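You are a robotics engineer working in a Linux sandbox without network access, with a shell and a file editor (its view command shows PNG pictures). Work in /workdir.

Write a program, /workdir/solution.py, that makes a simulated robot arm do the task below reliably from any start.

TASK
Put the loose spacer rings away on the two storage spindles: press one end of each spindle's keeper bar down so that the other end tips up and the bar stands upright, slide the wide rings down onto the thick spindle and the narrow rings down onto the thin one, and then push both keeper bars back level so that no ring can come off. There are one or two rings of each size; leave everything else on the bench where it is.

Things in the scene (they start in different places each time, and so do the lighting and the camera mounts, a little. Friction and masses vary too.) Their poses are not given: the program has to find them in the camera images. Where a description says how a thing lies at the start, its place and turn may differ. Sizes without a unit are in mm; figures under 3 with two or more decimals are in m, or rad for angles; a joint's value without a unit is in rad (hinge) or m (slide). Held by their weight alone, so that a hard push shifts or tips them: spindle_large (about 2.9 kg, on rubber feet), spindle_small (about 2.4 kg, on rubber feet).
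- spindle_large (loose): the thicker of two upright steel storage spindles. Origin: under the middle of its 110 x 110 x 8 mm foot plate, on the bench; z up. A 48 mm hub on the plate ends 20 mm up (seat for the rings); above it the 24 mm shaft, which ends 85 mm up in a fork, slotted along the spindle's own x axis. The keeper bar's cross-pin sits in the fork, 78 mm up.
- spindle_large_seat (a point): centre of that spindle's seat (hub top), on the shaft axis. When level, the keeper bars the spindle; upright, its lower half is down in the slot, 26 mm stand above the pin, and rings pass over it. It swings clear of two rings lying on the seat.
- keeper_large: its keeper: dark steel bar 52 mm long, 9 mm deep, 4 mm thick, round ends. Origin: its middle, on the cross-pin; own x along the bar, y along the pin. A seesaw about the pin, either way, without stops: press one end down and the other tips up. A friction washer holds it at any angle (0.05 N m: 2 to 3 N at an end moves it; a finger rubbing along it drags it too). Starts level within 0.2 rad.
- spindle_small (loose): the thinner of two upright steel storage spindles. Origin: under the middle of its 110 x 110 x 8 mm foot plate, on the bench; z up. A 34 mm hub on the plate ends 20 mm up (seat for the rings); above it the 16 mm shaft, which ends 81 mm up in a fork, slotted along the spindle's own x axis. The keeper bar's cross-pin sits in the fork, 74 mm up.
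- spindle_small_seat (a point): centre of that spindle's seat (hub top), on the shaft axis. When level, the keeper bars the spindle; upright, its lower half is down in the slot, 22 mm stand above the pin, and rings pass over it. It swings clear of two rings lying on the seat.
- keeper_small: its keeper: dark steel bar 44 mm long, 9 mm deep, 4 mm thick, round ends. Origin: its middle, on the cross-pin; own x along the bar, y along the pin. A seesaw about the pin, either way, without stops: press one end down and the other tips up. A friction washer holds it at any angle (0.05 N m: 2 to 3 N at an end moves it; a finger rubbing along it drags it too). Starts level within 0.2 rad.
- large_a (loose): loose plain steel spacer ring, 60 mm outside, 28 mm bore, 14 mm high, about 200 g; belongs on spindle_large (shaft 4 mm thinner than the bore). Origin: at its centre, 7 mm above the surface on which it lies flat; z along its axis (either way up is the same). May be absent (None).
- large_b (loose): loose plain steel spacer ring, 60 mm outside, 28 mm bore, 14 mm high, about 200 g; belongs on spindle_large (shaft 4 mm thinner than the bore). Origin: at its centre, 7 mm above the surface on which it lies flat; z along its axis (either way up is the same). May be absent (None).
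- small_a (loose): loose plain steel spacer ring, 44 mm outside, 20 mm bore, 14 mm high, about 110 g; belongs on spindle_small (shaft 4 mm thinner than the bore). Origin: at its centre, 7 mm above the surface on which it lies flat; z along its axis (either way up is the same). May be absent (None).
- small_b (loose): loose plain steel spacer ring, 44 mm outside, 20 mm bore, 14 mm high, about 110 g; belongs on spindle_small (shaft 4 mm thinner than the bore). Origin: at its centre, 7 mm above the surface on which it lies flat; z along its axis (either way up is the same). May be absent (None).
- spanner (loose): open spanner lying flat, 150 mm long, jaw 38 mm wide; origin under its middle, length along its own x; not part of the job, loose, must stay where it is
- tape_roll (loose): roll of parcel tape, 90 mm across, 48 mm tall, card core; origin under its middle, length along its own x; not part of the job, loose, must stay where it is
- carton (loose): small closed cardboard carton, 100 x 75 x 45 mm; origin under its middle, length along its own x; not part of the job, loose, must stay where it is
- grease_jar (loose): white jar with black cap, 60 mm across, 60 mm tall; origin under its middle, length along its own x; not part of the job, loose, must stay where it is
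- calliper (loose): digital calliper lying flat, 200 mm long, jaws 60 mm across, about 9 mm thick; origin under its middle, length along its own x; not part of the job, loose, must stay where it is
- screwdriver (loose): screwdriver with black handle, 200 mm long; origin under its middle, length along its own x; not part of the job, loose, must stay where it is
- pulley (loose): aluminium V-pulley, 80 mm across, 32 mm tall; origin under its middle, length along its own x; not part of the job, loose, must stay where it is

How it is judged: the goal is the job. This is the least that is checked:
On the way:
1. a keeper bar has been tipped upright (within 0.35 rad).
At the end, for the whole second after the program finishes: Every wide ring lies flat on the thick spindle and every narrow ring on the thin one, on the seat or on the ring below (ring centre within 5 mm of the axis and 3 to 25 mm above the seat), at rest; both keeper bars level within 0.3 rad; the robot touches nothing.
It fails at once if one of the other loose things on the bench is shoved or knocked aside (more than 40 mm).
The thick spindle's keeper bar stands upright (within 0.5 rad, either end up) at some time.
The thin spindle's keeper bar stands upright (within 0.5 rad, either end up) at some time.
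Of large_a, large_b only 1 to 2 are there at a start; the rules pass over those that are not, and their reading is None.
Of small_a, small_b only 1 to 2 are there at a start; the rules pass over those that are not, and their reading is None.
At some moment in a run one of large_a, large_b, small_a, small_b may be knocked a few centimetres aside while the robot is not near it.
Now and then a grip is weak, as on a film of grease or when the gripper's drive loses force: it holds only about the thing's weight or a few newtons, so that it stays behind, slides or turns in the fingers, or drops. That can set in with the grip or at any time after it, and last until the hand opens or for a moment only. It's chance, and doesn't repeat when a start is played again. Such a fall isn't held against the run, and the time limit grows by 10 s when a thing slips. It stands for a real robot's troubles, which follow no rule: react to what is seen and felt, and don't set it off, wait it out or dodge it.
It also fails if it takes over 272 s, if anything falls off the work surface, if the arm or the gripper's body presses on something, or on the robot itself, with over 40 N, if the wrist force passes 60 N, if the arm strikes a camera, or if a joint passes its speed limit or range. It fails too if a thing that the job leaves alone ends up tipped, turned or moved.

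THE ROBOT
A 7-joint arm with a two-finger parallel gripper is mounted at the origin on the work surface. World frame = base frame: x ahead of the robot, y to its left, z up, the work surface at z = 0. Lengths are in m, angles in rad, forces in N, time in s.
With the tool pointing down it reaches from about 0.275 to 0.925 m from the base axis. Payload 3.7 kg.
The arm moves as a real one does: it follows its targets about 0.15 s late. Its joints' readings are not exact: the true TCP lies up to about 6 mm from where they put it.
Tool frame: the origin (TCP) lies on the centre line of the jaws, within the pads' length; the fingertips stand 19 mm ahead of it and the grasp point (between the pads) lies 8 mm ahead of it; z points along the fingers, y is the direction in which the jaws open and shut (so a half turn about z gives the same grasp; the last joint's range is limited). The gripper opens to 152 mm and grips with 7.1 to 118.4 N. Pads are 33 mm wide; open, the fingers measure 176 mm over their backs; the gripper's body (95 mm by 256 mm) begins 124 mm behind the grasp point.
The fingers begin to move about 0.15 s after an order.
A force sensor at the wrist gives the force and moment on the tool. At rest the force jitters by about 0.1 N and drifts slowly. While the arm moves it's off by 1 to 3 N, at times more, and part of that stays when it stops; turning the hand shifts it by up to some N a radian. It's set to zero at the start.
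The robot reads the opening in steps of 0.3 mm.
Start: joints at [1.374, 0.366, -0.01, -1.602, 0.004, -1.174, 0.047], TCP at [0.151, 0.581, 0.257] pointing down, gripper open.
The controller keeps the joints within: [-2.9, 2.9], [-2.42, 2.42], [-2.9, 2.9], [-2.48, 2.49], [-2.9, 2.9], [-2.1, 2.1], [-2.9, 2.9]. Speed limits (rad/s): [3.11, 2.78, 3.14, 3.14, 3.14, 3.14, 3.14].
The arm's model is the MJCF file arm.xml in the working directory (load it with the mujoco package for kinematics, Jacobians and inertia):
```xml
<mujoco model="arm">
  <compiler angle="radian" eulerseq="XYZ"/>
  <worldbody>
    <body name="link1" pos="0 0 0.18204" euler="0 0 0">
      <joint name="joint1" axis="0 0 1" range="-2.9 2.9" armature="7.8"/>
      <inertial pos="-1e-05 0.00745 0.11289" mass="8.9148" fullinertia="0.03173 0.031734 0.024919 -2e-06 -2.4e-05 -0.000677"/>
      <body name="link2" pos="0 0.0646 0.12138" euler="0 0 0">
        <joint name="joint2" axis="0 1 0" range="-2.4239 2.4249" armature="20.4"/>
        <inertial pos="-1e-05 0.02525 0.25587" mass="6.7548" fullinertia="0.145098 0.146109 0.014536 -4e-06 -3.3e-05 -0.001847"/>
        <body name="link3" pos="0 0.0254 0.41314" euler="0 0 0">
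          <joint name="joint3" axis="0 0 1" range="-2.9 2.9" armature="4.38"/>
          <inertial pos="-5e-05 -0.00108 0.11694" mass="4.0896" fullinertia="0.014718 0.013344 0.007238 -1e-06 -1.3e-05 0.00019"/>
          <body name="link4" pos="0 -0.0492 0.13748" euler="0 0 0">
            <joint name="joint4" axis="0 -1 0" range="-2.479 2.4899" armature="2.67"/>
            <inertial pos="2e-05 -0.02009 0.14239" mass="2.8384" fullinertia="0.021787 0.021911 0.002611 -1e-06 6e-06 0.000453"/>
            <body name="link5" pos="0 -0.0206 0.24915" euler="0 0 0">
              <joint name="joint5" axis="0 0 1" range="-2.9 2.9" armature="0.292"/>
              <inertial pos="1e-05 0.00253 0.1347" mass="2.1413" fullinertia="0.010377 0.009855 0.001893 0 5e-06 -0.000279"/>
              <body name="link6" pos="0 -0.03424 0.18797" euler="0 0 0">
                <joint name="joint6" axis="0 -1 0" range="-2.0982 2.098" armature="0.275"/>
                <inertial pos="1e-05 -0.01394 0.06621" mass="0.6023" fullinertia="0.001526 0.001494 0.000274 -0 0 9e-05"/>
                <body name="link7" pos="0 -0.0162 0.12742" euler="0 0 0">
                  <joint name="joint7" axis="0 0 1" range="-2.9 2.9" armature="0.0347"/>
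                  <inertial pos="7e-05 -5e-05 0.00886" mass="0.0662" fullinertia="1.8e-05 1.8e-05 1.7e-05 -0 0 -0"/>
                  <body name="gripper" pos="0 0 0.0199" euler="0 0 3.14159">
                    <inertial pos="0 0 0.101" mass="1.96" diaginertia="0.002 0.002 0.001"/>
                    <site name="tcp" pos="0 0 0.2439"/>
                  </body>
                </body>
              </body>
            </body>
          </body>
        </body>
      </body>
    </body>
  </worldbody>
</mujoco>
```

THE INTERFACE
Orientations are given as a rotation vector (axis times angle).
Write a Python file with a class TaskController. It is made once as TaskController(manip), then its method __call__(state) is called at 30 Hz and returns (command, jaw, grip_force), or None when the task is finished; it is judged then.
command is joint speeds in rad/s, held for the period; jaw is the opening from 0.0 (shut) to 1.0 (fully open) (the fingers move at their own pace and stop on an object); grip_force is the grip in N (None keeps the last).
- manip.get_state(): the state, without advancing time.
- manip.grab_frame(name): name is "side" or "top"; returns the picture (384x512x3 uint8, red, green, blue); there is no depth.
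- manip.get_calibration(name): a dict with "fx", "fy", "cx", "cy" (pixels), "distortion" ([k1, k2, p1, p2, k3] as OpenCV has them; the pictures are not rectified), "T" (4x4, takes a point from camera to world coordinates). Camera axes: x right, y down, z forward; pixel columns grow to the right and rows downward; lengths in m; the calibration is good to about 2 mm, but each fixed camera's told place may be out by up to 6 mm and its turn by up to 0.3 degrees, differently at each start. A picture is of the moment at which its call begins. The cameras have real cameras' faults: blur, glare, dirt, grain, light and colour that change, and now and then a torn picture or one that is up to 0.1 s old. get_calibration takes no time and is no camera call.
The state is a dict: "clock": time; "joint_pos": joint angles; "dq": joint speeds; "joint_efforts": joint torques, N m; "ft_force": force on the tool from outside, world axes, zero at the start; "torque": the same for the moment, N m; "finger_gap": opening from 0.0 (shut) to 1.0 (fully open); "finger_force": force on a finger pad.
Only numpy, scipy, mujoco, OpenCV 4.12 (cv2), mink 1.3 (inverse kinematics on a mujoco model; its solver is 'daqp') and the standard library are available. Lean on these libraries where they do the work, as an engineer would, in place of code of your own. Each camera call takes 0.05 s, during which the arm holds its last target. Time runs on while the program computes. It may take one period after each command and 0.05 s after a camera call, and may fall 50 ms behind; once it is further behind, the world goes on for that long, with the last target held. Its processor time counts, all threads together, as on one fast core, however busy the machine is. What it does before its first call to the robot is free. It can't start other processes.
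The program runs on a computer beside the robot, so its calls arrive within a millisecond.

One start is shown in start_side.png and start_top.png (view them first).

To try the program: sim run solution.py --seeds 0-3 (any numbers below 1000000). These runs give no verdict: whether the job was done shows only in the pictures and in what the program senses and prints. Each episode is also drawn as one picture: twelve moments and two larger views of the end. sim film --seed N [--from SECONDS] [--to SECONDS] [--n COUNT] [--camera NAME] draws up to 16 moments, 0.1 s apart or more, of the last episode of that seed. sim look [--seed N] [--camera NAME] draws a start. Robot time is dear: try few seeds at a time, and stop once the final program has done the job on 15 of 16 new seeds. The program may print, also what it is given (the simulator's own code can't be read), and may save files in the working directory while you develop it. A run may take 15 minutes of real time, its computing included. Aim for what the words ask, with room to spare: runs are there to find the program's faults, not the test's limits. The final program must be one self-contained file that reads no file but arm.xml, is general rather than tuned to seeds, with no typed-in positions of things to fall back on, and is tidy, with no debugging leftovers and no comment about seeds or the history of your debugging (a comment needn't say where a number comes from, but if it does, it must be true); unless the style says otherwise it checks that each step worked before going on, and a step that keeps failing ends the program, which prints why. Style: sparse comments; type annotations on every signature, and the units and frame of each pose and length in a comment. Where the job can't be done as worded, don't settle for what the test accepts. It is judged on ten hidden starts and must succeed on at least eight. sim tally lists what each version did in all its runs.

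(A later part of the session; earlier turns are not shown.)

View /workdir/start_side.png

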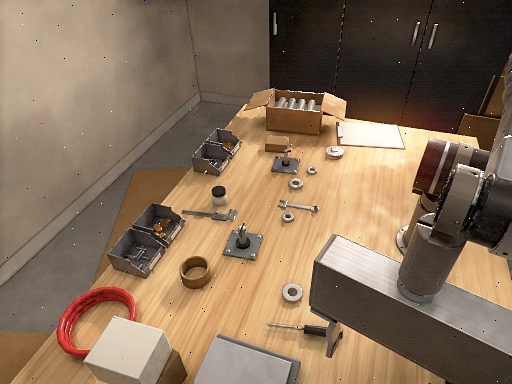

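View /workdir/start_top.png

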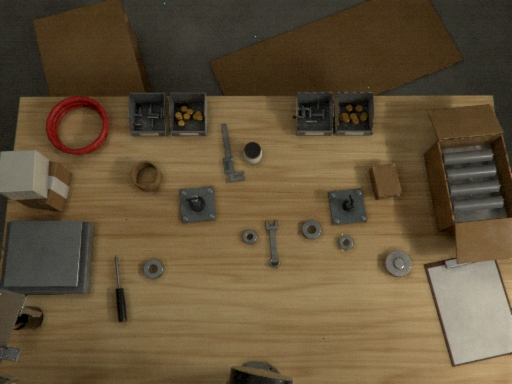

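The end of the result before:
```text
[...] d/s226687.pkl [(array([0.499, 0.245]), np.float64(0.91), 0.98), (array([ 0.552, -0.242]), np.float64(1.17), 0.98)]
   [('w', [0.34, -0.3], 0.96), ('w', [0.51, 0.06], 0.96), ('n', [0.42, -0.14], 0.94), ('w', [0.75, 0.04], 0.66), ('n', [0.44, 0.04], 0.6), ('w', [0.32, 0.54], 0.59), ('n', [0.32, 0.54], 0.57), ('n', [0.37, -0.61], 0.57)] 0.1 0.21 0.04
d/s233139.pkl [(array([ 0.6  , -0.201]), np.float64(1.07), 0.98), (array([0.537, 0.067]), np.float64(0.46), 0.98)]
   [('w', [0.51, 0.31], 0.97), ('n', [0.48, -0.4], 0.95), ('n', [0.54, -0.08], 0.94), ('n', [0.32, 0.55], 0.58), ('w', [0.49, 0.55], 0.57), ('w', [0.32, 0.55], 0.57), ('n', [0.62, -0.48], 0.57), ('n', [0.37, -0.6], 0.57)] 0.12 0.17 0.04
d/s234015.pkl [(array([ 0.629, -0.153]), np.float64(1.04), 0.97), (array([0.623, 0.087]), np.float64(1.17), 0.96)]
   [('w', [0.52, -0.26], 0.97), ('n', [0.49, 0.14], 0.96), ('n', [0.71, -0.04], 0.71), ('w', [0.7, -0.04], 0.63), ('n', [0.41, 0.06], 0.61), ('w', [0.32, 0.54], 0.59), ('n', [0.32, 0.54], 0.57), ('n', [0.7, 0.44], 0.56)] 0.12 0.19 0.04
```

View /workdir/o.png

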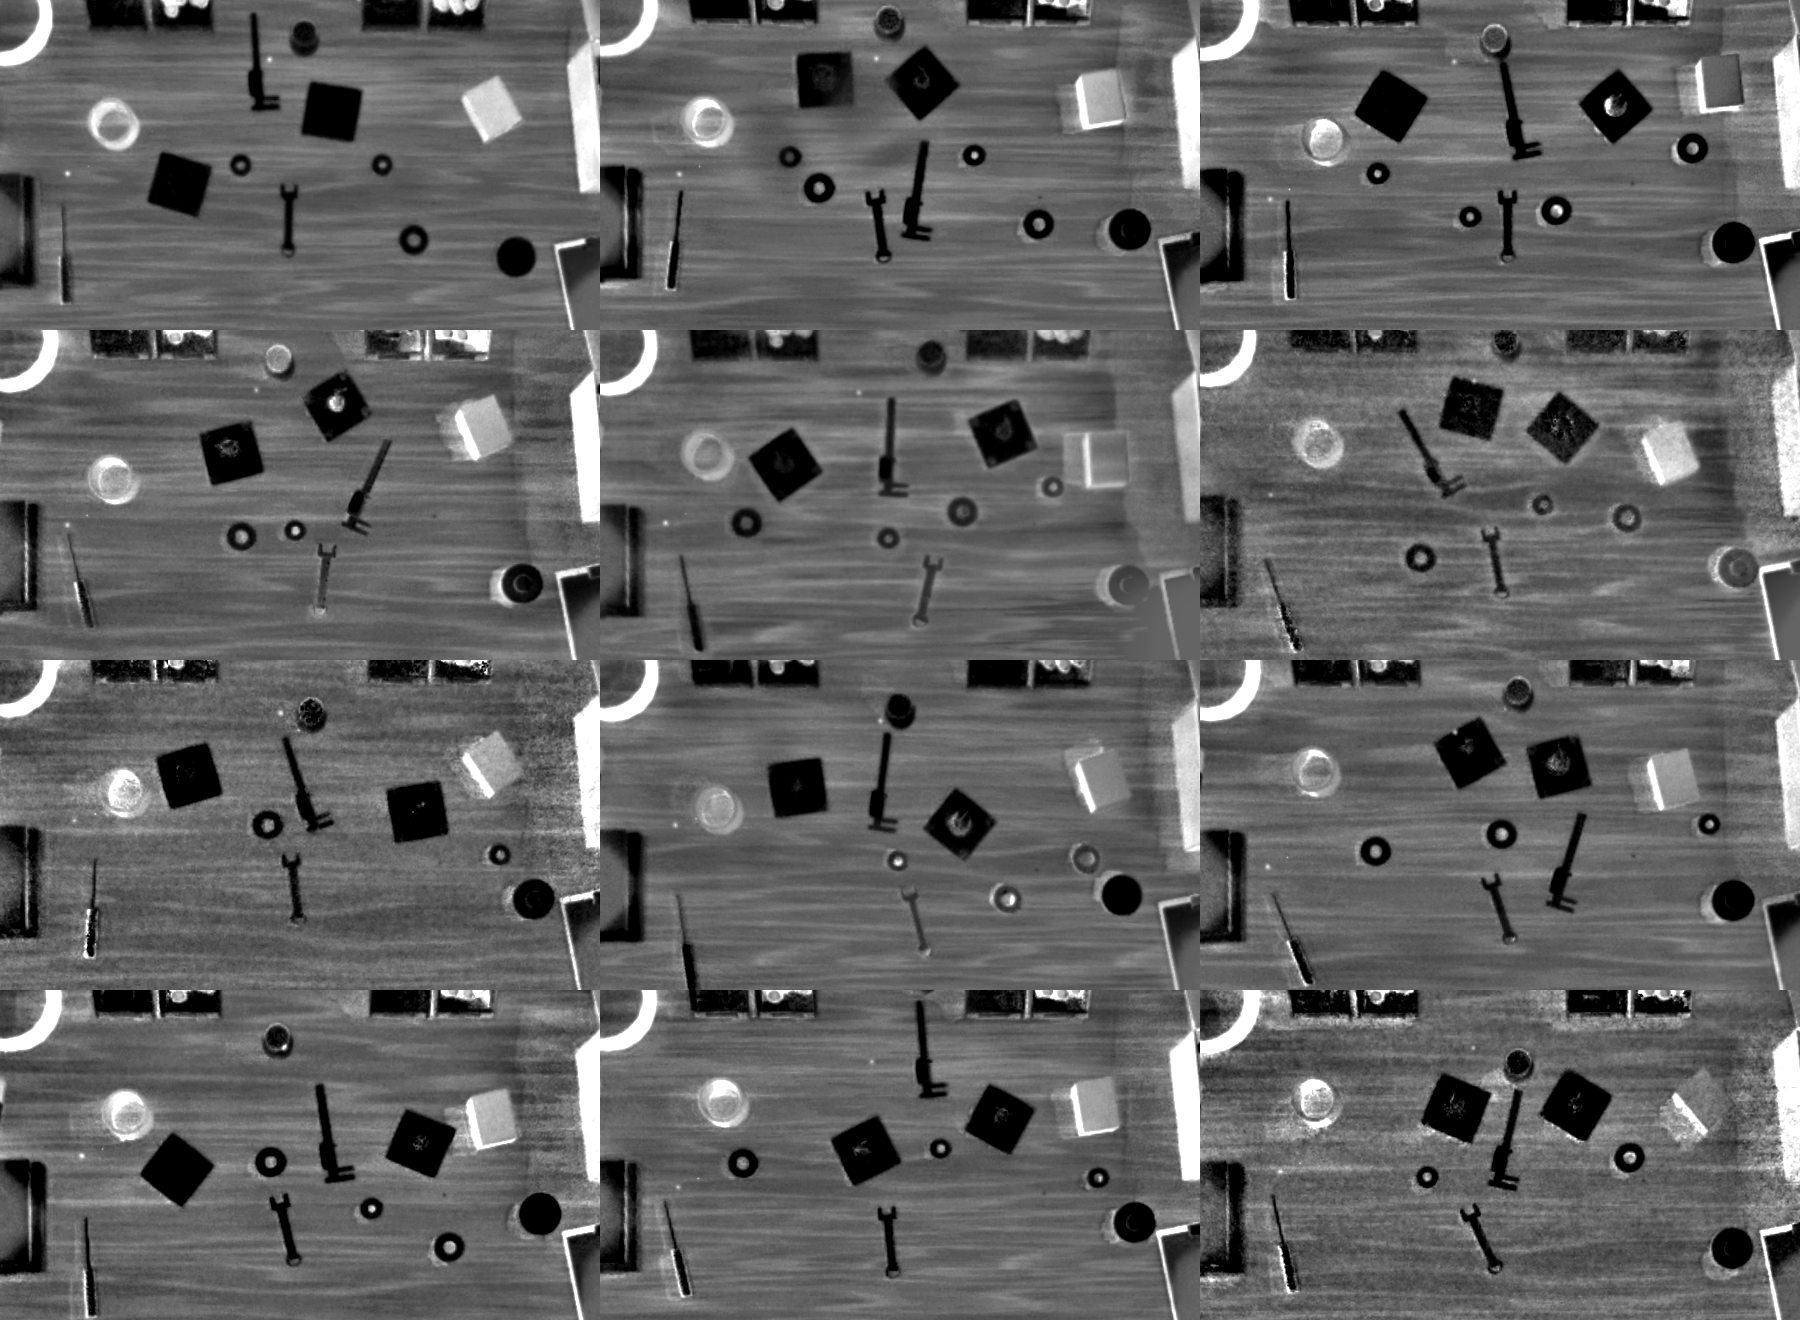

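```bash
cd /workdir; cat > p2.py <<'E'


Steps = Generator[None, None, Any]


class StepFailed(Exception):
    pass


class Arm:
    """Motion and touch skills. Each skill is a generator that yields once per period."""

    def __init__(self, state: dict[str, Any]) -> None:
        self.model = mujoco.MjModel.from_xml_path("arm.xml")
        self.target = mink.Configuration(self.model, np.array(state["joint_pos"]))
        self.measured = mink.Configuration(self.model)
        self.task = mink.FrameTask("tcp", "site", position_cost=1.0, orientation_cost=1.0)
        self.posture = mink.PostureTask(self.model, cost=np.array([0, 0, 0.03, 0, 0, 0, 0]))
        self.posture.set_target(np.zeros(7))
        self.limits = [mink.ConfigurationLimit(self.model, min_distance_from_limits=0.04),
                       mink.VelocityLimit(self.model, {f"joint{i}": 2.3 for i in range(1, 8)})]
        self.forces: deque[np.ndarray] = deque(maxlen=5)
        self.bias = np.zeros(3)
        self.sense(state)
        self.goal, self.yaw = self._pose(self.target)  # m, felt; rad
        self.opening = STROKE  # m
        self.grip = 20.0  # N

    @staticmethod
    def _pose(configuration: mink.Configuration) -> tuple[np.ndarray, float]:
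        tcp = configuration.get_transform_frame_to_world("tcp", "site").as_matrix()
        return tcp[:3, 3] + TIP_AHEAD * tcp[:3, 2], float(np.arctan2(tcp[1, 1], tcp[0, 1]))

    def sense(self, state: dict[str, Any]) -> None:
        self.state = state
        self.measured.update(np.array(state["joint_pos"]))
        self.tip = self._pose(self.measured)[0]  # m, felt
        self.gap = state["finger_gap"] * STROKE  # m
        self.forces.append(np.array(state["ft_force"]))

    @property
    def force(self) -> np.ndarray:
        """Force on the hand (N, world axes) since the last tare."""
        return self.forces[-1] - self.bias

    def command(self) -> tuple[np.ndarray, float, float]:
        c, s = heading(self.yaw)
        turn = mink.SO3.from_matrix(np.array([[-s, c, 0], [c, s, 0], [0, 0, -1.0]]))
        self.task.set_target(mink.SE3.from_rotation_and_translation(turn, self.goal + [0, 0, TIP_AHEAD]))
        speeds = mink.solve_ik(self.target, [self.task, self.posture], DT, "daqp", 1e-6, limits=self.limits)
        self.target.integrate_inplace(speeds, DT)
        return speeds, float(np.clip(self.opening / STROKE, 0, 1)), self.grip

    def wait(self, seconds: float) -> Steps:
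        for _ in range(round(seconds / DT)):
            yield

    def tare(self) -> Steps:
        yield from self.wait(0.4)
        self.bias = np.mean(self.forces, axis=0)

    def wrist_angle(self, xy: np.ndarray, yaw: float) -> float:
        """Last joint's angle (rad) with the hand at felt xy (m) and heading yaw (rad)."""
        swing = np.arctan2(xy[1], xy[0]) - np.arctan2(self.goal[1], self.goal[0])
        return self.target.q[6] + swing - (yaw - self.yaw)

    def same_grasp(self, xy: np.ndarray, yaw: float, period: float = np.pi) -> float:
        """The heading yaw + k * period (rad) that keeps the wrist nearest mid-range at felt xy (m)."""
        return yaw + period * round(self.wrist_angle(xy, yaw) / period)

    def move(self, xy: np.ndarray | None = None, z: float | None = None, yaw: float | None = None,
             speed: float = 0.45) -> Steps:
        """Move smoothly to felt xy, z (m) and yaw (rad), swinging round the base; speed in m/s."""
        xy = self.goal[:2] if xy is None else xy
        start = np.array([np.hypot(*self.goal[:2]), np.arctan2(self.goal[1], self.goal[0]), self.goal[2], self.yaw])
        end = np.array([np.hypot(*xy), np.arctan2(xy[1], xy[0]),
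                        start[2] if z is None else z, start[3] if yaw is None else yaw])
        change = end - start
        length = np.linalg.norm(change[:3] * [1, (start[0] + end[0]) / 2, 1])
        seconds = max(1.57 * length / speed, np.sqrt(length / 0.25), abs(change[1]) / 0.8,
                      abs(change[1] - change[3]) / 1.3, 0.2)
        for share in np.linspace(0, 1, round(seconds / DT) + 1)[1:]:
            radius, azimuth, height, self.yaw = start + change * (1 - np.cos(np.pi * share)) / 2
            self.goal = np.append(radius * heading(azimuth), height)
            yield

    def probe(self, direction: np.ndarray, distance: float, speed: float, limit: float) -> Steps:
        """Advance up to distance (m) along a world direction at speed (m/s); True if stopped by limit (N)."""
        start = self.goal.copy()
        steps = max(1, round(distance / speed / DT))
        for step in range(1, steps + 9):
            self.goal = start + direction * distance * min(step / steps, 1)
            yield
            if -self.force @ direction > limit:
                self.goal = self.goal + direction * ((self.tip - self.goal) @ direction)
                return True
        return False

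    def set_gap(self, gap: float) -> Steps:
        """Order a gap (m) and wait until the fingers are there or have stopped."""
        self.opening = gap
        recent: deque[float] = deque(maxlen=5)
        for step in range(120):
            yield
            recent.append(self.gap)
            if abs(self.gap - gap) < 0.001 or (step > 10 and np.ptp(recent) < 0.0004):
                break
E
cat > e1.py <<'E'

DOWN=np.array([0,0,-1.])
class TaskController:
    def __init__(s,m):
        s.m=m; s.arm=Arm(m.get_state()); s.g=s.run(); s.log=[]; s.tag=''
    def __call__(s,st):
        a=s.arm; a.sense(st)
        s.log.append((s.tag,st,a.goal.copy(),a.tip.copy(),a.opening,a.yaw,a.target.q.copy()))
        try: next(s.g)
        except StopIteration:
            import pickle; pickle.dump(s.log,open('log.pkl','wb')); return None
        return a.command()
    def run(s):
        a=s.arm;m=s.m
        v=BenchView(np.median([m.grab_frame('top') for i in range(5)],0),m.get_calibration('top'))
        p,ang,_=v.plates()[0]; print(p,ang,a.goal,a.yaw)
        for g in (0.06,0.0,0.152):
            yield from a.set_gap(g)
            cv2.imwrite(f'g{int(g*1000)}.png',m.grab_frame('side')[...,::-1])
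        s.tag='travel';a.opening=.1
        yaw=a.same_grasp(p,ang,np.pi/2)
        yield from a.move(p,0.13,yaw)
        yield from a.tare()
        for k in range(2):
            s.tag='down'
            yield from a.move(None,.07,yaw+k*np.pi/2)
            yield from a.tare()
            s.tag='close';a.grip=7.1
            yield from a.set_gap(0)
            yield from a.wait(.3)
            u=np.append(heading(a.yaw),0); sg=np.sign(a.force@u)
            s.tag='centre'
            print((yield from a.probe(u*sg,.02,.008,4)))
            s.tag='hold'
            yield from a.wait(.6)
            s.tag='open'
            yield from a.set_gap(.08)
        yield from a.move(None,.11)
        yield from a.set_gap(0)
        yield from a.tare()
        s.tag='touch'
        yield from a.probe(DOWN,.04,.015,5)
        yield from a.wait(.5)
        yield from a.move(None,.13)
E
cat p1.py p2.py e1.py > exp.py; sim run exp.py --seeds 1
cat > pl.py <<'E'
import pickle,numpy as np,sys
np.set_printoptions(precision=2,suppress=True,linewidth=200)
L=pickle.load(open(sys.argv[1],'rb'));t0,t1,k=map(float,sys.argv[2:5])
for tag,st,g,t,o,yaw,q in L[::int(k)]:
    if t0<=st['clock']<=t1:
        R=np.array([[-np.sin(yaw),np.cos(yaw),0],[np.cos(yaw),np.sin(yaw),0],[0,0,1]])
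        print(f"{st['clock']:.2f} {tag}",(t*1e3).round(1),'e',((g-t)*1e3).round(1),f"{o*1e3:.0f} {st['finger_gap']*152:.1f} ff{st['finger_force']:.1f}",(R@st['ft_force']).round(1),(R@st['torque']*100).round(1))
E
python pl.py log.pkl 0 100 3
```

```text
seed 1: ran (19.69 s, 0.16 s of it while the program computed)
  peaks (forces smoothed over 0.04 s; joint_speed as a share of its limit): {'wrist_N': 29.01, 'joint_speed': 0.64}
  printed:
    [0.48979617 0.24022069] 1.2816468966984191 [0.1510178  0.58015709 0.23775722] -0.2546958071236313
    True
    True
seed 1 drawn, picture: /workdir/pics/film_13_1.png
1 run
0.00  [151.  580.2 237.8] e [0. 0. 0.] 152 152.1 ff0.0 [0. 0. 0.] [-0.4  0.3  0.1]
0.51  [151.  580.2 237.8] e [ 0. -0.  0.] 60 152.1 ff0.0 [0.1 0.7 0.4] [-9.9 -2.2 -0.5]
0.61  [149.8 580.8 237.6] e [ 1.2 -0.7  0.2] 60 147.2 ff0.0 [ 0.3  0.1 -0.5] [-0.1 -0.2 -0.7]
0.71  [148.9 581.3 237.4] e [ 2.1 -1.2  0.3] 60 127.5 ff0.0 [ 0.2 -0.  -0.6] [ 0.9  0.8 -0.4]
0.81  [149.8 581.3 237.5] e [ 1.2 -1.1  0.3] 60 105.3 ff0.0 [ 0.2  0.  -0.1] [-0.9  0.1 -0.5]
0.91  [150.5 581.1 237.5] e [ 0.6 -1.   0.2] 60 82.9 ff0.0 [ 1.  -0.1 -0.5] [-1.   4.9 -0.3]
1.01  [150.8 580.7 238. ] e [ 0.2 -0.6 -0.2] 60 64.0 ff0.0 [ 0.1 -0.3  0.3] [ 0.1 -1.2  0.7]
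1.16  [151.1 580.6 238.5] e [-0.1 -0.5 -0.8] 0 60.2 ff0.0 [ 0.1 -0.1 -0. ] [-0.2 -0.4  0. ]
1.26  [151.2 580.6 238.5] e [-0.2 -0.4 -0.8] 0 59.9 ff0.0 [0.4 0.  0.2] [-0.2 -0.7  0.1]
1.36  [151.2 580.6 238.5] e [-0.2 -0.4 -0.8] 0 49.3 ff0.0 [0.3 0.1 0.1] [-0.6 -0.1 -1.1]
1.46  [151.3 580.6 238.5] e [-0.2 -0.4 -0.7] 0 28.4 ff0.0 [0.4 0.1 0.2] [-0.5 -0.4 -0.5]
1.56  [151.3 580.6 238.5] e [-0.2 -0.4 -0.7] 0 6.7 ff0.0 [ 0.2 -0.1  0.3] [ 0.3  0.2 -0.2]
1.66  [151.3 580.6 238.5] e [-0.3 -0.4 -0.7] 0 0.8 ff0.0 [0.2 0.1 0.2] [-0.4  0.2  0.2]
1.81  [151.3 580.6 238.5] e [-0.3 -0.4 -0.7] 152 0.5 ff0.0 [0.3 0.  0.3] [-0.4 -0.2  0.6]
1.91  [151.3 580.6 238.5] e [-0.3 -0.4 -0.7] 152 5.4 ff0.0 [0.2 0.1 0.4] [ 0.3 -0.2  1.4]
2.01  [151.3 580.6 238.5] e [-0.3 -0.4 -0.7] 152 24.8 ff0.0 [0.2 0.2 0.2] [0.3 0.3 0.1]
2.11  [151.3 580.6 238.5] e [-0.3 -0.4 -0.7] 152 47.0 ff0.0 [ 0.4 -0.   0.3] [ 0.2 -0.1  0.8]
2.21  [151.3 580.6 238.5] e [-0.3 -0.4 -0.7] 152 69.5 ff0.0 [0.2 0.1 0.4] [ 0.4 -0.2  0.6]
2.31  [151.3 580.6 238.5] e [-0.3 -0.4 -0.7] 152 91.9 ff0.0 [0.3 0.1 0.5] [0.5 0.3 0.6]
2.41  [151.3 580.6 238.5] e [-0.3 -0.4 -0.7] 152 114.6 ff0.0 [0.2 0.1 0.4] [0.3 0.1 0. ]
2.51  [151.3 580.6 238.5] e [-0.3 -0.4 -0.7] 152 137.1 ff0.0 [ 0.3 -0.   0.4] [ 0.9 -0.6  0.7]
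2.61  [151.3 580.6 238.5] e [-0.3 -0.4 -0.7] 152 150.0 ff0.0 [ 0.3 -0.   0.3] [-0.4 -0.8  0.5]
2.76 travel [151.3 580.6 238.5] e [ 1.4 -1.1 -1.1] 100 151.8 ff0.0 [0.2 0.  0.3] [ 0.1 -0.3  0.1]
2.86 travel [152.3 580.4 238.4] e [ 9.2 -4.3 -2.9] 100 151.0 ff0.0 [ 0.5 -0.8  0.3] [10.4 -0.4  0.1]
2.96 travel [158.3 578.  236.6] e [19.2 -8.5 -4.8] 100 134.8 ff0.0 [-0.4 -2.6  0.3] [15.5  1.2  0.3]
3.06 travel [171.1 572.7 233.4] e [ 28.6 -13.4  -6.7] 100 112.8 ff0.0 [-0.5 -2.  -0.6] [16.7  3.   0.1]
3.16 travel [190.5 564.2 229. ] e [ 36.5 -18.8  -8.8] 100 101.7 ff0.0 [0.  0.  0.4] [13.5  3.7 -0.8]
3.26 travel [215.5 552.1 223.7] e [ 42.5 -25.  -11. ] 100 100.2 ff0.0 [ 1.9 -0.6 -0.7] [11.9  4.8  0.8]
3.36 travel [244.7 536.  216.8] e [ 46.4 -31.3 -12.6] 100 99.9 ff0.0 [-0.  -3.1 -0.2] [9.5 6.8 1. ]
3.46 travel [276.7 515.7 208.7] e [ 47.9 -37.3 -13.8] 100 99.9 ff0.0 [ 0.9 -0.9  1.1] [5.3 7.6 0.5]
3.56 travel [310.  491.2 200.2] e [ 47.  -42.6 -14.7] 100 99.9 ff0.0 [ 0.2 -1.6 -1.3] [2.3 7.7 0.8]
3.66 travel [342.9 463.2 191.4] e [ 43.9 -46.6 -15.5] 100 99.9 ff0.0 [ 0.9 -0.2 -1.9] [-1.7  6.2  0.6]
3.76 travel [374.  432.4 182.7] e [ 39.2 -48.8 -16.1] 100 99.9 ff0.0 [ 1.8  1.8 -1.1] [-3.7  4.   1. ]
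3.86 travel [402.2 400.  174.3] e [ 33.4 -48.9 -16.5] 100 99.9 ff0.0 [ 0.5 -0.4 -1.5] [-6.2  1.9  0.3]
3.96 travel [426.7 367.4 166.6] e [ 27.  -46.8 -16.6] 100 99.9 ff0.0 [-0.  -0.7 -3.6] [-7.6 -2.2  0.4]
4.06 travel [447.1 336.  159.6] e [ 20.5 -42.6 -16.6] 100 99.9 ff0.0 [1.2 1.6 0. ] [-7.7 -5.4 -0.2]
4.16 travel [463.4 307.3 153.4] e [ 14.5 -36.4 -16. ] 100 99.9 ff0.0 [0.2 1.7 0.8] [-8.3 -8.3  0.3]
4.26 travel [475.4 282.4 147.3] e [  9.3 -28.3 -13.9] 100 99.9 ff0.0 [-2.   1.8 -0. ] [ -7.1 -10.6  -0.9]
4.36 travel [483.7 262.7 142.3] e [  4.8 -19.  -11.5] 100 99.9 ff0.0 [-0.8  2.6  1.5] [ -6.7 -13.9   0.1]
4.46 travel [488.9 249.2 138.6] e [ 0.9 -9.  -8.6] 100 99.9 ff0.0 [-0.9  0.9  0.4] [ -8.  -14.5  -0.2]
4.56 travel [490.9 242.5 135.2] e [-1.1 -2.3 -5.2] 100 99.9 ff0.0 [-0.5  1.1  0.3] [ -5.  -11.4  -0. ]
4.66 travel [490.9 240.9 132.9] e [-1.1 -0.7 -2.9] 100 99.9 ff0.0 [-0.3  0.6 -0.2] [ 0.7 -3.8  0.3]
4.76 travel [490.7 240.8 131.7] e [-0.9 -0.6 -1.7] 100 99.9 ff0.0 [0.3 0.1 0.1] [2.6 0.8 0.2]
4.86 travel [490.5 240.7 131.1] e [-0.7 -0.5 -1.1] 100 99.9 ff0.0 [0.4 0.2 0.4] [ 1.   0.2 -0.2]
4.96 down [490.5 240.7 130.7] e [-0.7 -0.5 -6.5] 100 99.9 ff0.0 [-0.3 -0.2  0.7] [ 3.1 -0.6 -0.4]
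5.06 down [491.1 241.  127.4] e [ -1.3  -0.8 -18.1] 100 99.9 ff0.0 [ 0.  -1.   1.8] [1.2 0.  0.8]
5.16 down [491.4 241.2 116.4] e [ -1.6  -1.  -25.7] 100 99.9 ff0.0 [-1.   0.1  1.9] [0.7 0.7 0.2]
5.26 down [490.8 240.9  99.6] e [ -1.   -0.6 -23.8] 100 99.9 ff0.0 [ 1.3 -0.4 -2.2] [1.6 0.2 0.1]
5.36 down [489.9 240.4  83. ] e [ -0.1  -0.2 -13. ] 100 99.9 ff0.0 [-1.2  0.4 -1.2] [ 2.   0.1 -0.8]
5.46 down [489.2 239.9  72.8] e [ 0.6  0.3 -2.8] 100 99.9 ff0.0 [-0.1 -0.1 -1.6] [ 3.1 -0.5  0. ]
5.56 down [489.6 240.2  70.4] e [ 0.2  0.  -0.4] 100 99.9 ff0.0 [ 0.3  0.6 -0.3] [1.2 0.1 0. ]
5.66 down [490.3 240.6  70.4] e [-0.5 -0.4 -0.4] 100 99.9 ff0.0 [ 0.2 -0.3  0.1] [1.5 0.7 0.5]
5.76 down [490.4 240.6  70.3] e [-0.6 -0.4 -0.3] 100 99.9 ff0.0 [ 0.1 -0.4  0.1] [ 1.5 -0.   0.6]
5.86 close [490.4 240.6  70.3] e [-0.6 -0.4 -0.3] 0 99.9 ff0.0 [-0.  -0.2  0.1] [ 2.2 -0.   0.3]
5.96 close [490.3 240.6  70.3] e [-0.5 -0.4 -0.3] 0 95.0 ff0.0 [ 0.  -0.3 -0. ] [ 1.2 -0.3  0.9]
6.06 close [490.3 240.6  70.3] e [-0.5 -0.4 -0.3] 0 75.6 ff0.0 [-0.1 -0.3 -0. ] [ 1.5 -0.2 -0.1]
6.16 close [490.3 240.6  70.3] e [-0.5 -0.4 -0.3] 0 53.4 ff2.5 [-0.7 -0.6 -0.5] [-76.8 -12.    1.4]
6.26 close [493.1 240.5  70.5] e [-3.3 -0.3 -0.5] 0 41.6 ff7.2 [1.7 2.  3.8] [-66.8  12.9  -1. ]
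6.36 close [493.1 240.5  70.5] e [-3.3 -0.2 -0.5] 0 41.6 ff7.3 [1.2 2.1 3.8] [-76.4  19.7  -0.4]
6.46 close [493.1 240.5  70.5] e [-3.3 -0.2 -0.5] 0 41.6 ff7.3 [1.1 1.9 3.9] [-75.5  21.8  -0.1]
6.56 close [493.1 240.5  70.5] e [-3.3 -0.2 -0.5] 0 41.6 ff7.3 [1.  2.2 3.9] [-74.8  21.1  -0.4]
6.66 close [493.  240.4  70.5] e [-3.2 -0.2 -0.5] 0 41.6 ff7.2 [2.8 4.  3.2] [-129.5   73.     1.5]
6.76 centre [492.9 240.4  70.5] e [-2.4 -0.4 -0.5] 0 41.6 ff7.2 [3.5 4.6 3.3] [-144.3   88.2    1.9]
6.86 centre [492.9 240.4  70.5] e [-1.6 -0.6 -0.5] 0 41.6 ff7.1 [4.1 4.9 3.1] [-152.2   98.6    0.8]
6.96 centre [492.9 240.3  70.5] e [-0.8 -0.7 -0.5] 0 41.6 ff7.2 [6.3 3.2 3.3] [-111.3  163.2    0.1]
7.06 centre [493.  240.1  70.5] e [-0.1 -0.8 -0.5] 0 41.6 ff7.3 [8.4 2.7 3.8] [-80.6 222.5  -1.6]
7.16 centre [493.  240.1  70.4] e [ 0.6 -1.1 -0.4] 0 41.6 ff7.4 [8.1 2.1 4.9] [-70.3 214.9  -1.8]
7.26 centre [493.  240.   70.4] e [ 1.4 -1.1 -0.4] 0 41.6 ff7.5 [9.6 2.  5.2] [-62.1 263.    2. ]
7.36 centre [493.  239.9  70.4] e [ 2.2 -1.2 -0.4] 0 41.8 ff7.5 [11.6  0.5  5.6] [-31.7 325.    0.3]
7.46 centre [493.  239.9  70.6] e [ 2.9 -1.5 -0.6] 0 41.6 ff6.8 [10.6 -0.3 -0.1] [  0.9 298.   -1. ]
7.56 centre [493.  239.8  70.8] e [ 3.7 -1.6 -0.8] 0 41.6 ff6.6 [10.8 -2.3 -1.4] [ 50.8 309.2  -8.2]
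7.66 centre [493.1 239.7  70.6] e [ 4.4 -1.8 -0.6] 0 41.6 ff7.2 [11.2 -4.5  3.9] [116.2 315.2 -10.8]
7.76 hold [493.1 239.8  70.5] e [-0.2 -0.5 -0.5] 0 41.8 ff7.4 [11.2 -4.3  5.3] [124.6 310.  -10.5]
7.86 hold [493.1 239.7  70.5] e [-0.2 -0.5 -0.5] 0 41.8 ff7.4 [11.3 -4.3  5.2] [121.8 309.2 -10.6]
7.96 hold [493.1 239.7  70.5] e [-0.2 -0.5 -0.5] 0 41.8 ff7.4 [11.4 -4.2  5.1] [120.3 307.7 -10.3]
8.06 hold [493.1 239.7  70.5] e [-0.2 -0.5 -0.5] 0 41.8 ff7.4 [11.3 -4.3  5.3] [119.1 307.5  -9.3]
8.16 hold [493.1 239.7  70.5] e [-0.2 -0.5 -0.5] 0 41.8 ff7.4 [11.4 -4.1  5.2] [118.9 306.7  -9.2]
8.26 hold [493.1 239.7  70.5] e [-0.2 -0.5 -0.5] 0 41.8 ff7.4 [11.2 -4.1  5.2] [118.6 307.1  -9.6]
8.36 open [493.1 239.7  70.5] e [-0.2 -0.5 -0.5] 80 41.8 ff7.4 [11.2 -4.   5.2] [119.  306.9  -9.6]
8.46 open [492.9 239.1  70.4] e [ 0.1  0.2 -0.4] 80 46.5 ff0.0 [-1.4  1.7 -0. ] [-16.6 -17.5  -0.1]
8.56 open [492.8 239.2  70.4] e [ 0.2  0.1 -0.4] 80 66.1 ff0.0 [ 1.1 -0.9  0. ] [ 8.6 10.9  1.2]
8.66 open [492.8 239.1  70.4] e [ 0.2  0.1 -0.4] 80 78.2 ff0.0 [-0.3 -0.1 -0. ] [-1.7 -3.7 -0.1]
8.76 down [492.8 239.2  70.4] e [ 0.2  0.1 -0.4] 80 79.8 ff0.0 [ 0.3 -0.1  0.2] [3.  2.1 0.6]
8.86 down [492.8 239.2  70.4] e [ 0.2  0.1 -0.4] 80 80.0 ff0.0 [-0.4 -0.   0.5] [ 0.8 -0.6 -1. ]
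8.96 down [492.8 239.2  70.4] e [ 0.2  0.1 -0.4] 80 80.0 ff0.0 [ 0.4 -0.6 -0.2] [ 2.4  0.1 -0.9]
9.06 down [492.8 239.2  70.4] e [ 0.2  0.1 -0.4] 80 80.0 ff0.0 [-0.3  1.5 -0.6] [ 1.   0.7 -2.1]
9.16 down [492.8 239.2  70.4] e [ 0.2  0.1 -0.4] 80 80.0 ff0.0 [0.6 0.4 0.6] [ 1.4  1.6 -2.1]
9.26 down [492.8 239.2  70.4] e [ 0.2  0.1 -0.4] 80 80.0 ff0.0 [0.7 1.5 0.4] [ 1.   1.6 -1.1]
9.36 down [492.8 239.2  70.4] e [ 0.2  0.1 -0.4] 80 80.0 ff0.0 [-0.2  0.3  0.2] [ 0.4  1.5 -1.4]
9.46 down [492.8 239.2  70.4] e [ 0.2  0.1 -0.4] 80 80.0 ff0.0 [ 1.7  2.1 -0.8] [ 0.8  1.7 -2.4]
9.56 down [492.8 239.2  70.4] e [ 0.2  0.1 -0.4] 80 80.0 ff0.0 [0.4 3.2 0.6] [-0.4  2.8 -2. ]
9.66 down [492.8 239.2  70.4] e [ 0.2  0.1 -0.4] 80 80.0 ff0.0 [-0.4  1.7 -0.1] [-0.4  2.1 -2.8]
9.76 down [492.8 239.2  70.4] e [ 0.2  0.1 -0.4] 80 80.0 ff0.0 [-0.3  2.5  0.8] [-0.9  1.9 -2.1]
9.86 down [492.8 239.2  70.4] e [ 0.2  0.1 -0.4] 80 80.0 ff0.0 [-0.4  2.4  0.3] [-0.3  2.5 -2. ]
9.96 down [492.8 239.2  70.4] e [ 0.2  0.1 -0.4] 80 80.0 ff0.0 [ 0.5  2.6 -0.4] [-0.2  2.1 -2.1]
10.06 down [492.8 239.2  70.4] e [ 0.2  0.1 -0.4] 80 80.0 ff0.0 [-0.1  3.2  0.4] [-1.2  2.1 -4.1]
10.16 down [492.8 239.2  70.4] e [ 0.2  0.1 -0.4] 80 80.0 ff0.0 [0.1 2.7 0.4] [-0.4  1.7 -4. ]
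10.26 down [492.8 239.1  70.4] e [ 0.2  0.2 -0.4] 80 80.0 ff0.0 [0.1 3.3 0.4] [-5.4  5.9 -4.5]
10.36 close [493.1 238.2  70.5] e [-0.1  1.  -0.5] 0 80.0 ff0.0 [-0.1  2.8  0.2] [ 0.9  1.8 -4.9]
10.46 close [493.2 238.   70.5] e [-0.2  1.3 -0.5] 0 79.3 ff0.0 [0.1 2.8 0.2] [ 1.1  2.6 -4.7]
10.56 close [492.9 238.5  70.6] e [ 0.1  0.8 -0.6] 0 62.7 ff0.0 [ 0.3  2.9 -0.4] [-1.1  2.2 -4.8]
10.66 close [492.7 238.9  70.6] e [ 0.3  0.4 -0.6] 0 40.8 ff0.0 [ 0.3  3.  -0.1] [-1.1  2.8 -4.7]
10.76 close [491.8 237.5  70.5] e [ 1.2  1.7 -0.5] 0 21.2 ff7.3 [ -5.1 -13.3   0.3] [ 429.  -126.9   -1.7]
10.86 close [490.8 236.3  70.5] e [ 2.1  3.  -0.5] 0 11.1 ff7.1 [1.7 1.7 3.3] [18.1 27.8 -3.1]
10.96 close [490.9 236.3  70.4] e [ 2.1  2.9 -0.4] 0 11.1 ff7.1 [ 1.2  1.4 10.3] [51.5 35.4 -2.1]
11.06 close [490.9 236.3  70.4] e [ 2.1  2.9 -0.4] 0 11.1 ff7.1 [ 1.1  1.1 10. ] [55.  31.2 -3.3]
11.16 close [490.9 236.3  70.4] e [ 2.1  2.9 -0.4] 0 11.1 ff7.1 [1.1 1.2 9.9] [55.7 30.6 -2.6]
11.26 close [490.9 236.3  70.4] e [ 2.1  2.9 -0.4] 0 11.1 ff7.1 [ 1.1  1.2 10.1] [55.5 31.1 -2.9]
11.36 centre [490.9 236.3  70.4] e [ 1.9  2.2 -0.4] 0 11.1 ff7.1 [ 1.1  1.1 10.1] [54.9 31.2 -2.8]
11.46 centre [490.9 236.3  70.4] e [ 1.6  1.4 -0.4] 0 11.1 ff7.1 [ 1.1  1.  10. ] [55.6 30.7 -3.2]
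11.56 centre [490.9 236.3  70.4] e [ 1.4  0.6 -0.4] 0 11.1 ff7.1 [ 1.1  1.  10. ] [56.4 31.4 -3.6]
11.66 centre [490.9 236.3  70.4] e [ 1.2 -0.1 -0.4] 0 11.1 ff7.1 [ 1.1  0.9 10. ] [56.4 31.3 -4.6]
11.76 centre [490.9 236.3  70.4] e [ 1.  -0.9 -0.4] 0 11.1 ff7.1 [1.  1.  9.9] [57.  30.3 -5.3]
11.86 centre [490.9 236.3  70.4] e [ 0.7 -1.7 -0.4] 0 11.1 ff7.1 [ 1.2  0.8 10. ] [57.5 30.5 -5.4]
11.96 centre [490.9 236.3  70.4] e [ 0.5 -2.4 -0.4] 0 11.1 ff7.1 [ 1.1  0.7 10.1] [57.4 31.  -7. ]
12.06 centre [490.9 236.3  70.4] e [ 0.3 -3.2 -0.4] 0 11.1 ff7.1 [ 1.1  0.8 10.1] [58.1 30.3 -7.8]
12.16 centre [490.9 236.3  70.4] e [ 0.  -4.  -0.4] 0 11.1 ff7.1 [ 2.3 -0.3 11.1] [89.3 65.7 -8.7]
12.26 centre [490.9 236.3  70.4] e [-0.2 -4.7 -0.4] 0 11.1 ff7.1 [ 2.5 -0.2 11.2] [89.6 65.9 -9.5]
12.36 centre [490.9 236.3  70.2] e [-0.4 -5.5 -0.2] 0 11.1 ff7.1 [ 1.   0.3 14.1] [68.5 27.3 -5. ]
12.46 centre [490.9 236.3  69.8] e [-0.7 -6.2  0.2] 0 11.1 ff7.1 [ 1.   1.7 14.4] [32.7 14.7 -5.2]
12.56 centre [491.  236.2  69.6] e [-1.  -6.8  0.4] 0 11.1 ff7.1 [ 4.5  7.6 13.7] [-135.4  121.2   -4. ]
12.66 hold [491.1 236.1  69.4] e [ 0.8 -0.2  0.6] 0 11.1 ff7.1 [ 5.3  8.4 13.2] [-156.3  134.6   -3. ]
12.76 hold [491.1 236.1  69.4] e [ 0.8 -0.2  0.6] 0 11.1 ff7.1 [ 5.4  8.4 13.4] [-156.   133.3   -1.8]
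12.86 hold [491.1 236.1  69.4] e [ 0.8 -0.2  0.6] 0 11.1 ff7.1 [ 5.3  8.4 13.1] [-154.8  133.     0. ]
12.96 hold [491.1 236.1  69.4] e [ 0.8 -0.2  0.6] 0 11.1 ff7.1 [ 5.2  8.4 13.1] [-155.1  132.2   -0.1]
13.06 hold [491.1 236.1  69.4] e [ 0.8 -0.2  0.6] 0 11.1 ff7.1 [ 5.3  8.3 13. ] [-155.5  133.4    0.4]
13.16 hold [491.1 236.1  69.4] e [ 0.8 -0.2  0.6] 0 11.1 ff7.1 [ 5.3  8.3 13. ] [-155.6  132.8    0.1]
13.26 open [491.1 236.1  69.4] e [ 0.8 -0.2  0.6] 80 11.1 ff7.1 [ 5.2  8.4 13. ] [-156.4  133.1    0.4]
13.36 open [491.1 235.8  69.4] e [0.9 0.  0.6] 80 16.0 ff0.0 [-0.8  2.6  0.7] [ 2.5 -7.6 -4.5]
13.46 open [491.  235.9  69.3] e [0.9 0.  0.7] 80 35.4 ff0.0 [0.9 2.7 0. ] [ 0.6 11.9 -4.8]
13.56 open [491.1 235.9  69.4] e [0.9 0.  0.6] 80 57.6 ff0.0 [0.1 2.9 0.7] [-0.6  1.9 -4.7]
13.66 open [491.1 235.9  69.4] e [0.9 0.  0.6] 80 76.2 ff0.0 [-0.1  3.1  0.3] [-2.7  1.3 -5.1]
13.76 open [491.1 235.9  69.4] e [0.9 0.  1.3] 80 79.5 ff0.0 [0.2 3.1 0.2] [-1.9  2.3 -5. ]
13.86 open [491.1 235.9  69.4] e [ 0.9  0.  10.6] 80 80.0 ff0.0 [ 0.   3.3 -0.6] [-2.6  1.4 -5.2]
13.96 open [490.8 235.5  73.3] e [ 1.2  0.3 21.9] 80 80.0 ff0.0 [ 1.2  3.8 -1.6] [-1.   5.8 -5.1]
14.06 open [491.2 235.   86.5] e [ 0.8  0.9 20.8] 80 80.0 ff0.0 [-0.1  1.8 -0.3] [ 4.6  0.2 -5.1]
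14.16 open [493.1 236.3 101.7] e [-1.1 -0.4  8.3] 0 80.0 ff0.0 [-0.1  3.8  2.9] [-2.7  1.7 -4.1]
14.26 open [494.  236.8 109.9] e [-2.  -1.   0.1] 0 80.0 ff0.0 [0.4 2.3 2.4] [-2.   1.9 -4.4]
14.36 open [493.3 236.4 111.2] e [-1.3 -0.5 -1.2] 0 69.5 ff0.0 [ 0.9  2.6 -0.4] [ 0.8  4.  -4.2]
14.46 open [492.8 236.1 111.2] e [-0.8 -0.2 -1.2] 0 48.3 ff0.0 [ 0.8  3.  -0.7] [ 0.8  2.8 -4.5]
14.56 open [492.8 236.1 111.3] e [-0.8 -0.2 -1.3] 0 25.8 ff0.0 [ 0.6  3.  -0.5] [-0.2  2.9 -5.1]
14.66 open [492.8 236.1 111.3] e [-0.9 -0.2 -1.3] 0 5.4 ff0.0 [ 0.5  3.  -0.3] [-0.4  2.2 -4. ]
14.76 open [492.8 236.1 111.3] e [-0.9 -0.2 -1.3] 0 0.8 ff0.0 [ 0.5  3.1 -0.3] [-0.8  2.2 -3.9]
14.86 open [492.9 236.1 111.4] e [-0.9 -0.2 -1.4] 0 0.5 ff0.0 [ 0.4  3.  -0.2] [-0.7  3.1 -4.8]
14.96 open [492.9 236.1 111.4] e [-0.9 -0.3 -1.4] 0 0.5 ff0.0 [ 0.5  3.  -0.3] [-0.2  2.5 -4.9]
15.06 open [492.9 236.1 111.4] e [-0.9 -0.3 -1.4] 0 0.5 ff0.0 [ 0.4  3.  -0.3] [-0.4  2.6 -4.3]
15.16 open [492.9 236.1 111.4] e [-0.9 -0.3 -1.4] 0 0.5 ff0.0 [ 0.5  3.  -0.2] [-0.7  2.5 -4.8]
15.26 touch [492.9 236.1 111.4] e [-0.9 -0.3 -2.9] 0 0.5 ff0.0 [ 0.4  2.9 -0.3] [ 0.1  2.5 -4.2]
15.36 touch [492.9 236.1 111.4] e [-0.9 -0.3 -4.4] 0 0.5 ff0.0 [ 0.5  2.9 -0.2] [-0.5  3.3 -4.4]
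15.46 touch [492.8 236.1 111.2] e [-0.9 -0.2 -5.7] 0 0.5 ff0.0 [0.4 2.9 0.1] [-2.7  1.4 -3.9]
15.56 touch [493.6 236.5 109.6] e [-1.6 -0.6 -5.6] 0 0.5 ff0.0 [0.4 2.6 0. ] [-0.5  2.7 -4.1]
15.66 touch [494.9 237.3 107.7] e [-3.  -1.4 -5.2] 0 0.5 ff0.0 [ 0.8  3.  -0.3] [ 0.1  2.8 -4.1]
15.76 touch [495.9 237.8 106. ] e [-3.9 -1.9 -5. ] 0 0.5 ff0.0 [0.  4.1 0.1] [-7.8 -3.4 -4.8]
15.86 touch [494.7 237.1 103.6] e [-2.7 -1.3 -4.1] 0 0.5 ff0.0 [ 1.   2.5 -0. ] [ 0.8  3.6 -3.9]
15.96 touch [493.7 236.6 101.5] e [-1.7 -0.7 -3.5] 0 0.5 ff0.0 [0.5 2.6 0.4] [-0.   3.6 -4.3]
16.06 touch [493.2 236.3  99.7] e [-1.3 -0.4 -3.2] 0 0.5 ff0.0 [ 0.4  2.1 -0.3] [ 0.4  3.9 -4.5]
16.16 touch [493.  236.2  98. ] e [-1.  -0.3 -3. ] 0 0.5 ff0.0 [0.5 3.1 0.2] [-0.3  3.3 -4. ]
16.26 touch [492.8 236.1  96.4] e [-0.9 -0.2 -2.9] 0 0.5 ff0.0 [0.4 3.1 0.3] [-1.1  3.1 -4.4]
16.36 touch [492.8 236.1  94.8] e [-0.8 -0.2 -2.8] 0 0.5 ff0.0 [0.5 2.9 0.1] [-0.5  2.5 -4.7]
16.46 touch [492.7 236.1  93.3] e [-0.8 -0.2 -2.8] 0 0.5 ff0.0 [ 0.3  2.9 -0.1] [-0.4  2.5 -5.2]
16.56 touch [492.7 236.   91.8] e [-0.7 -0.2 -2.8] 0 0.5 ff0.0 [ 0.4  2.8 -0.3] [-0.8  2.4 -4.5]
16.66 touch [492.7 236.   90.3] e [-0.7 -0.2 -2.8] 0 0.5 ff0.0 [0.6 2.7 0.3] [-0.8  3.1 -3.8]
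16.76 touch [492.7 236.   88.8] e [-0.7 -0.2 -2.8] 0 0.5 ff0.0 [0.5 2.8 0.4] [-0.7  2.8 -4.4]
16.86 touch [492.7 236.   87.3] e [-0.7 -0.1 -2.8] 0 0.5 ff0.0 [ 0.2  3.1 -0.2] [-1.5  2.9 -4.5]
16.96 touch [492.7 236.   85.8] e [-0.7 -0.2 -2.8] 0 0.5 ff0.0 [0.2 2.8 0.7] [-0.7  2.9 -4.7]
17.06 touch [492.7 236.   84.3] e [-0.7 -0.2 -2.8] 0 0.5 ff0.0 [0.4 2.7 0.1] [-0.1  3.3 -4.1]
17.16 touch [492.7 236.   82.8] e [-0.7 -0.2 -2.8] 0 0.5 ff0.0 [0.3 3.4 0.4] [-1.4  3.1 -4.2]
17.26 touch [492.7 236.   81.3] e [-0.7 -0.2 -2.8] 0 0.5 ff0.0 [ 0.5  2.5 -0.1] [-0.5  2.8 -3.9]
17.36 touch [492.7 236.   79.8] e [-0.7 -0.2 -2.8] 0 0.5 ff0.0 [-0.1  2.5 -0.6] [-0.5  2.5 -4.8]
17.46 touch [492.7 236.   78.8] e [-0.8 -0.1  0.1] 0 0.5 ff13.6 [ 3.3  1.6 27.6] [30.4 92.3 -4.7]
17.56 touch [492.7 236.   78.8] e [-0.8 -0.2  0.2] 0 0.5 ff14.3 [ 3.6  1.5 28.9] [34.1 93.5 -4. ]
17.66 touch [492.7 236.   78.8] e [-0.8 -0.2  0.2] 0 0.5 ff14.3 [ 3.6  1.5 28.8] [34.5 94.2 -3.9]
17.76 touch [492.7 236.   78.8] e [-0.8 -0.2  0.2] 0 0.5 ff14.3 [ 3.5  1.6 28.9] [34.1 94.  -4.1]
17.86 touch [492.7 236.   78.8] e [-0.8 -0.2  0.2] 0 0.5 ff14.3 [ 3.5  1.6 28.9] [33.5 94.4 -4.7]
17.96 touch [492.7 236.   78.8] e [-0.8 -0.2  0.8] 0 0.5 ff14.3 [ 3.5  1.6 28.8] [34.1 94.4 -3.9]
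18.06 touch [492.7 236.   78.8] e [-0.8 -0.2  9.8] 0 0.5 ff14.3 [ 3.4  1.6 29. ] [33.9 94.2 -4. ]
18.16 touch [491.  235.1  79.6] e [ 1.   0.8 24.9] 0 0.5 ff0.0 [ 0.4  3.4 -2.6] [-3.8  4.4 -5. ]
18.26 touch [485.8 232.3  88.7] e [ 6.1  3.6 31.7] 0 0.5 ff0.0 [ 0.3  2.7 -1.3] [ 9.1 10.  -4.2]
18.36 touch [487.9 233.4 105.3] e [ 4.   2.5 24. ] 0 0.5 ff0.0 [-0.3  2.9  0.9] [-5.1 -2.1 -4.3]
```

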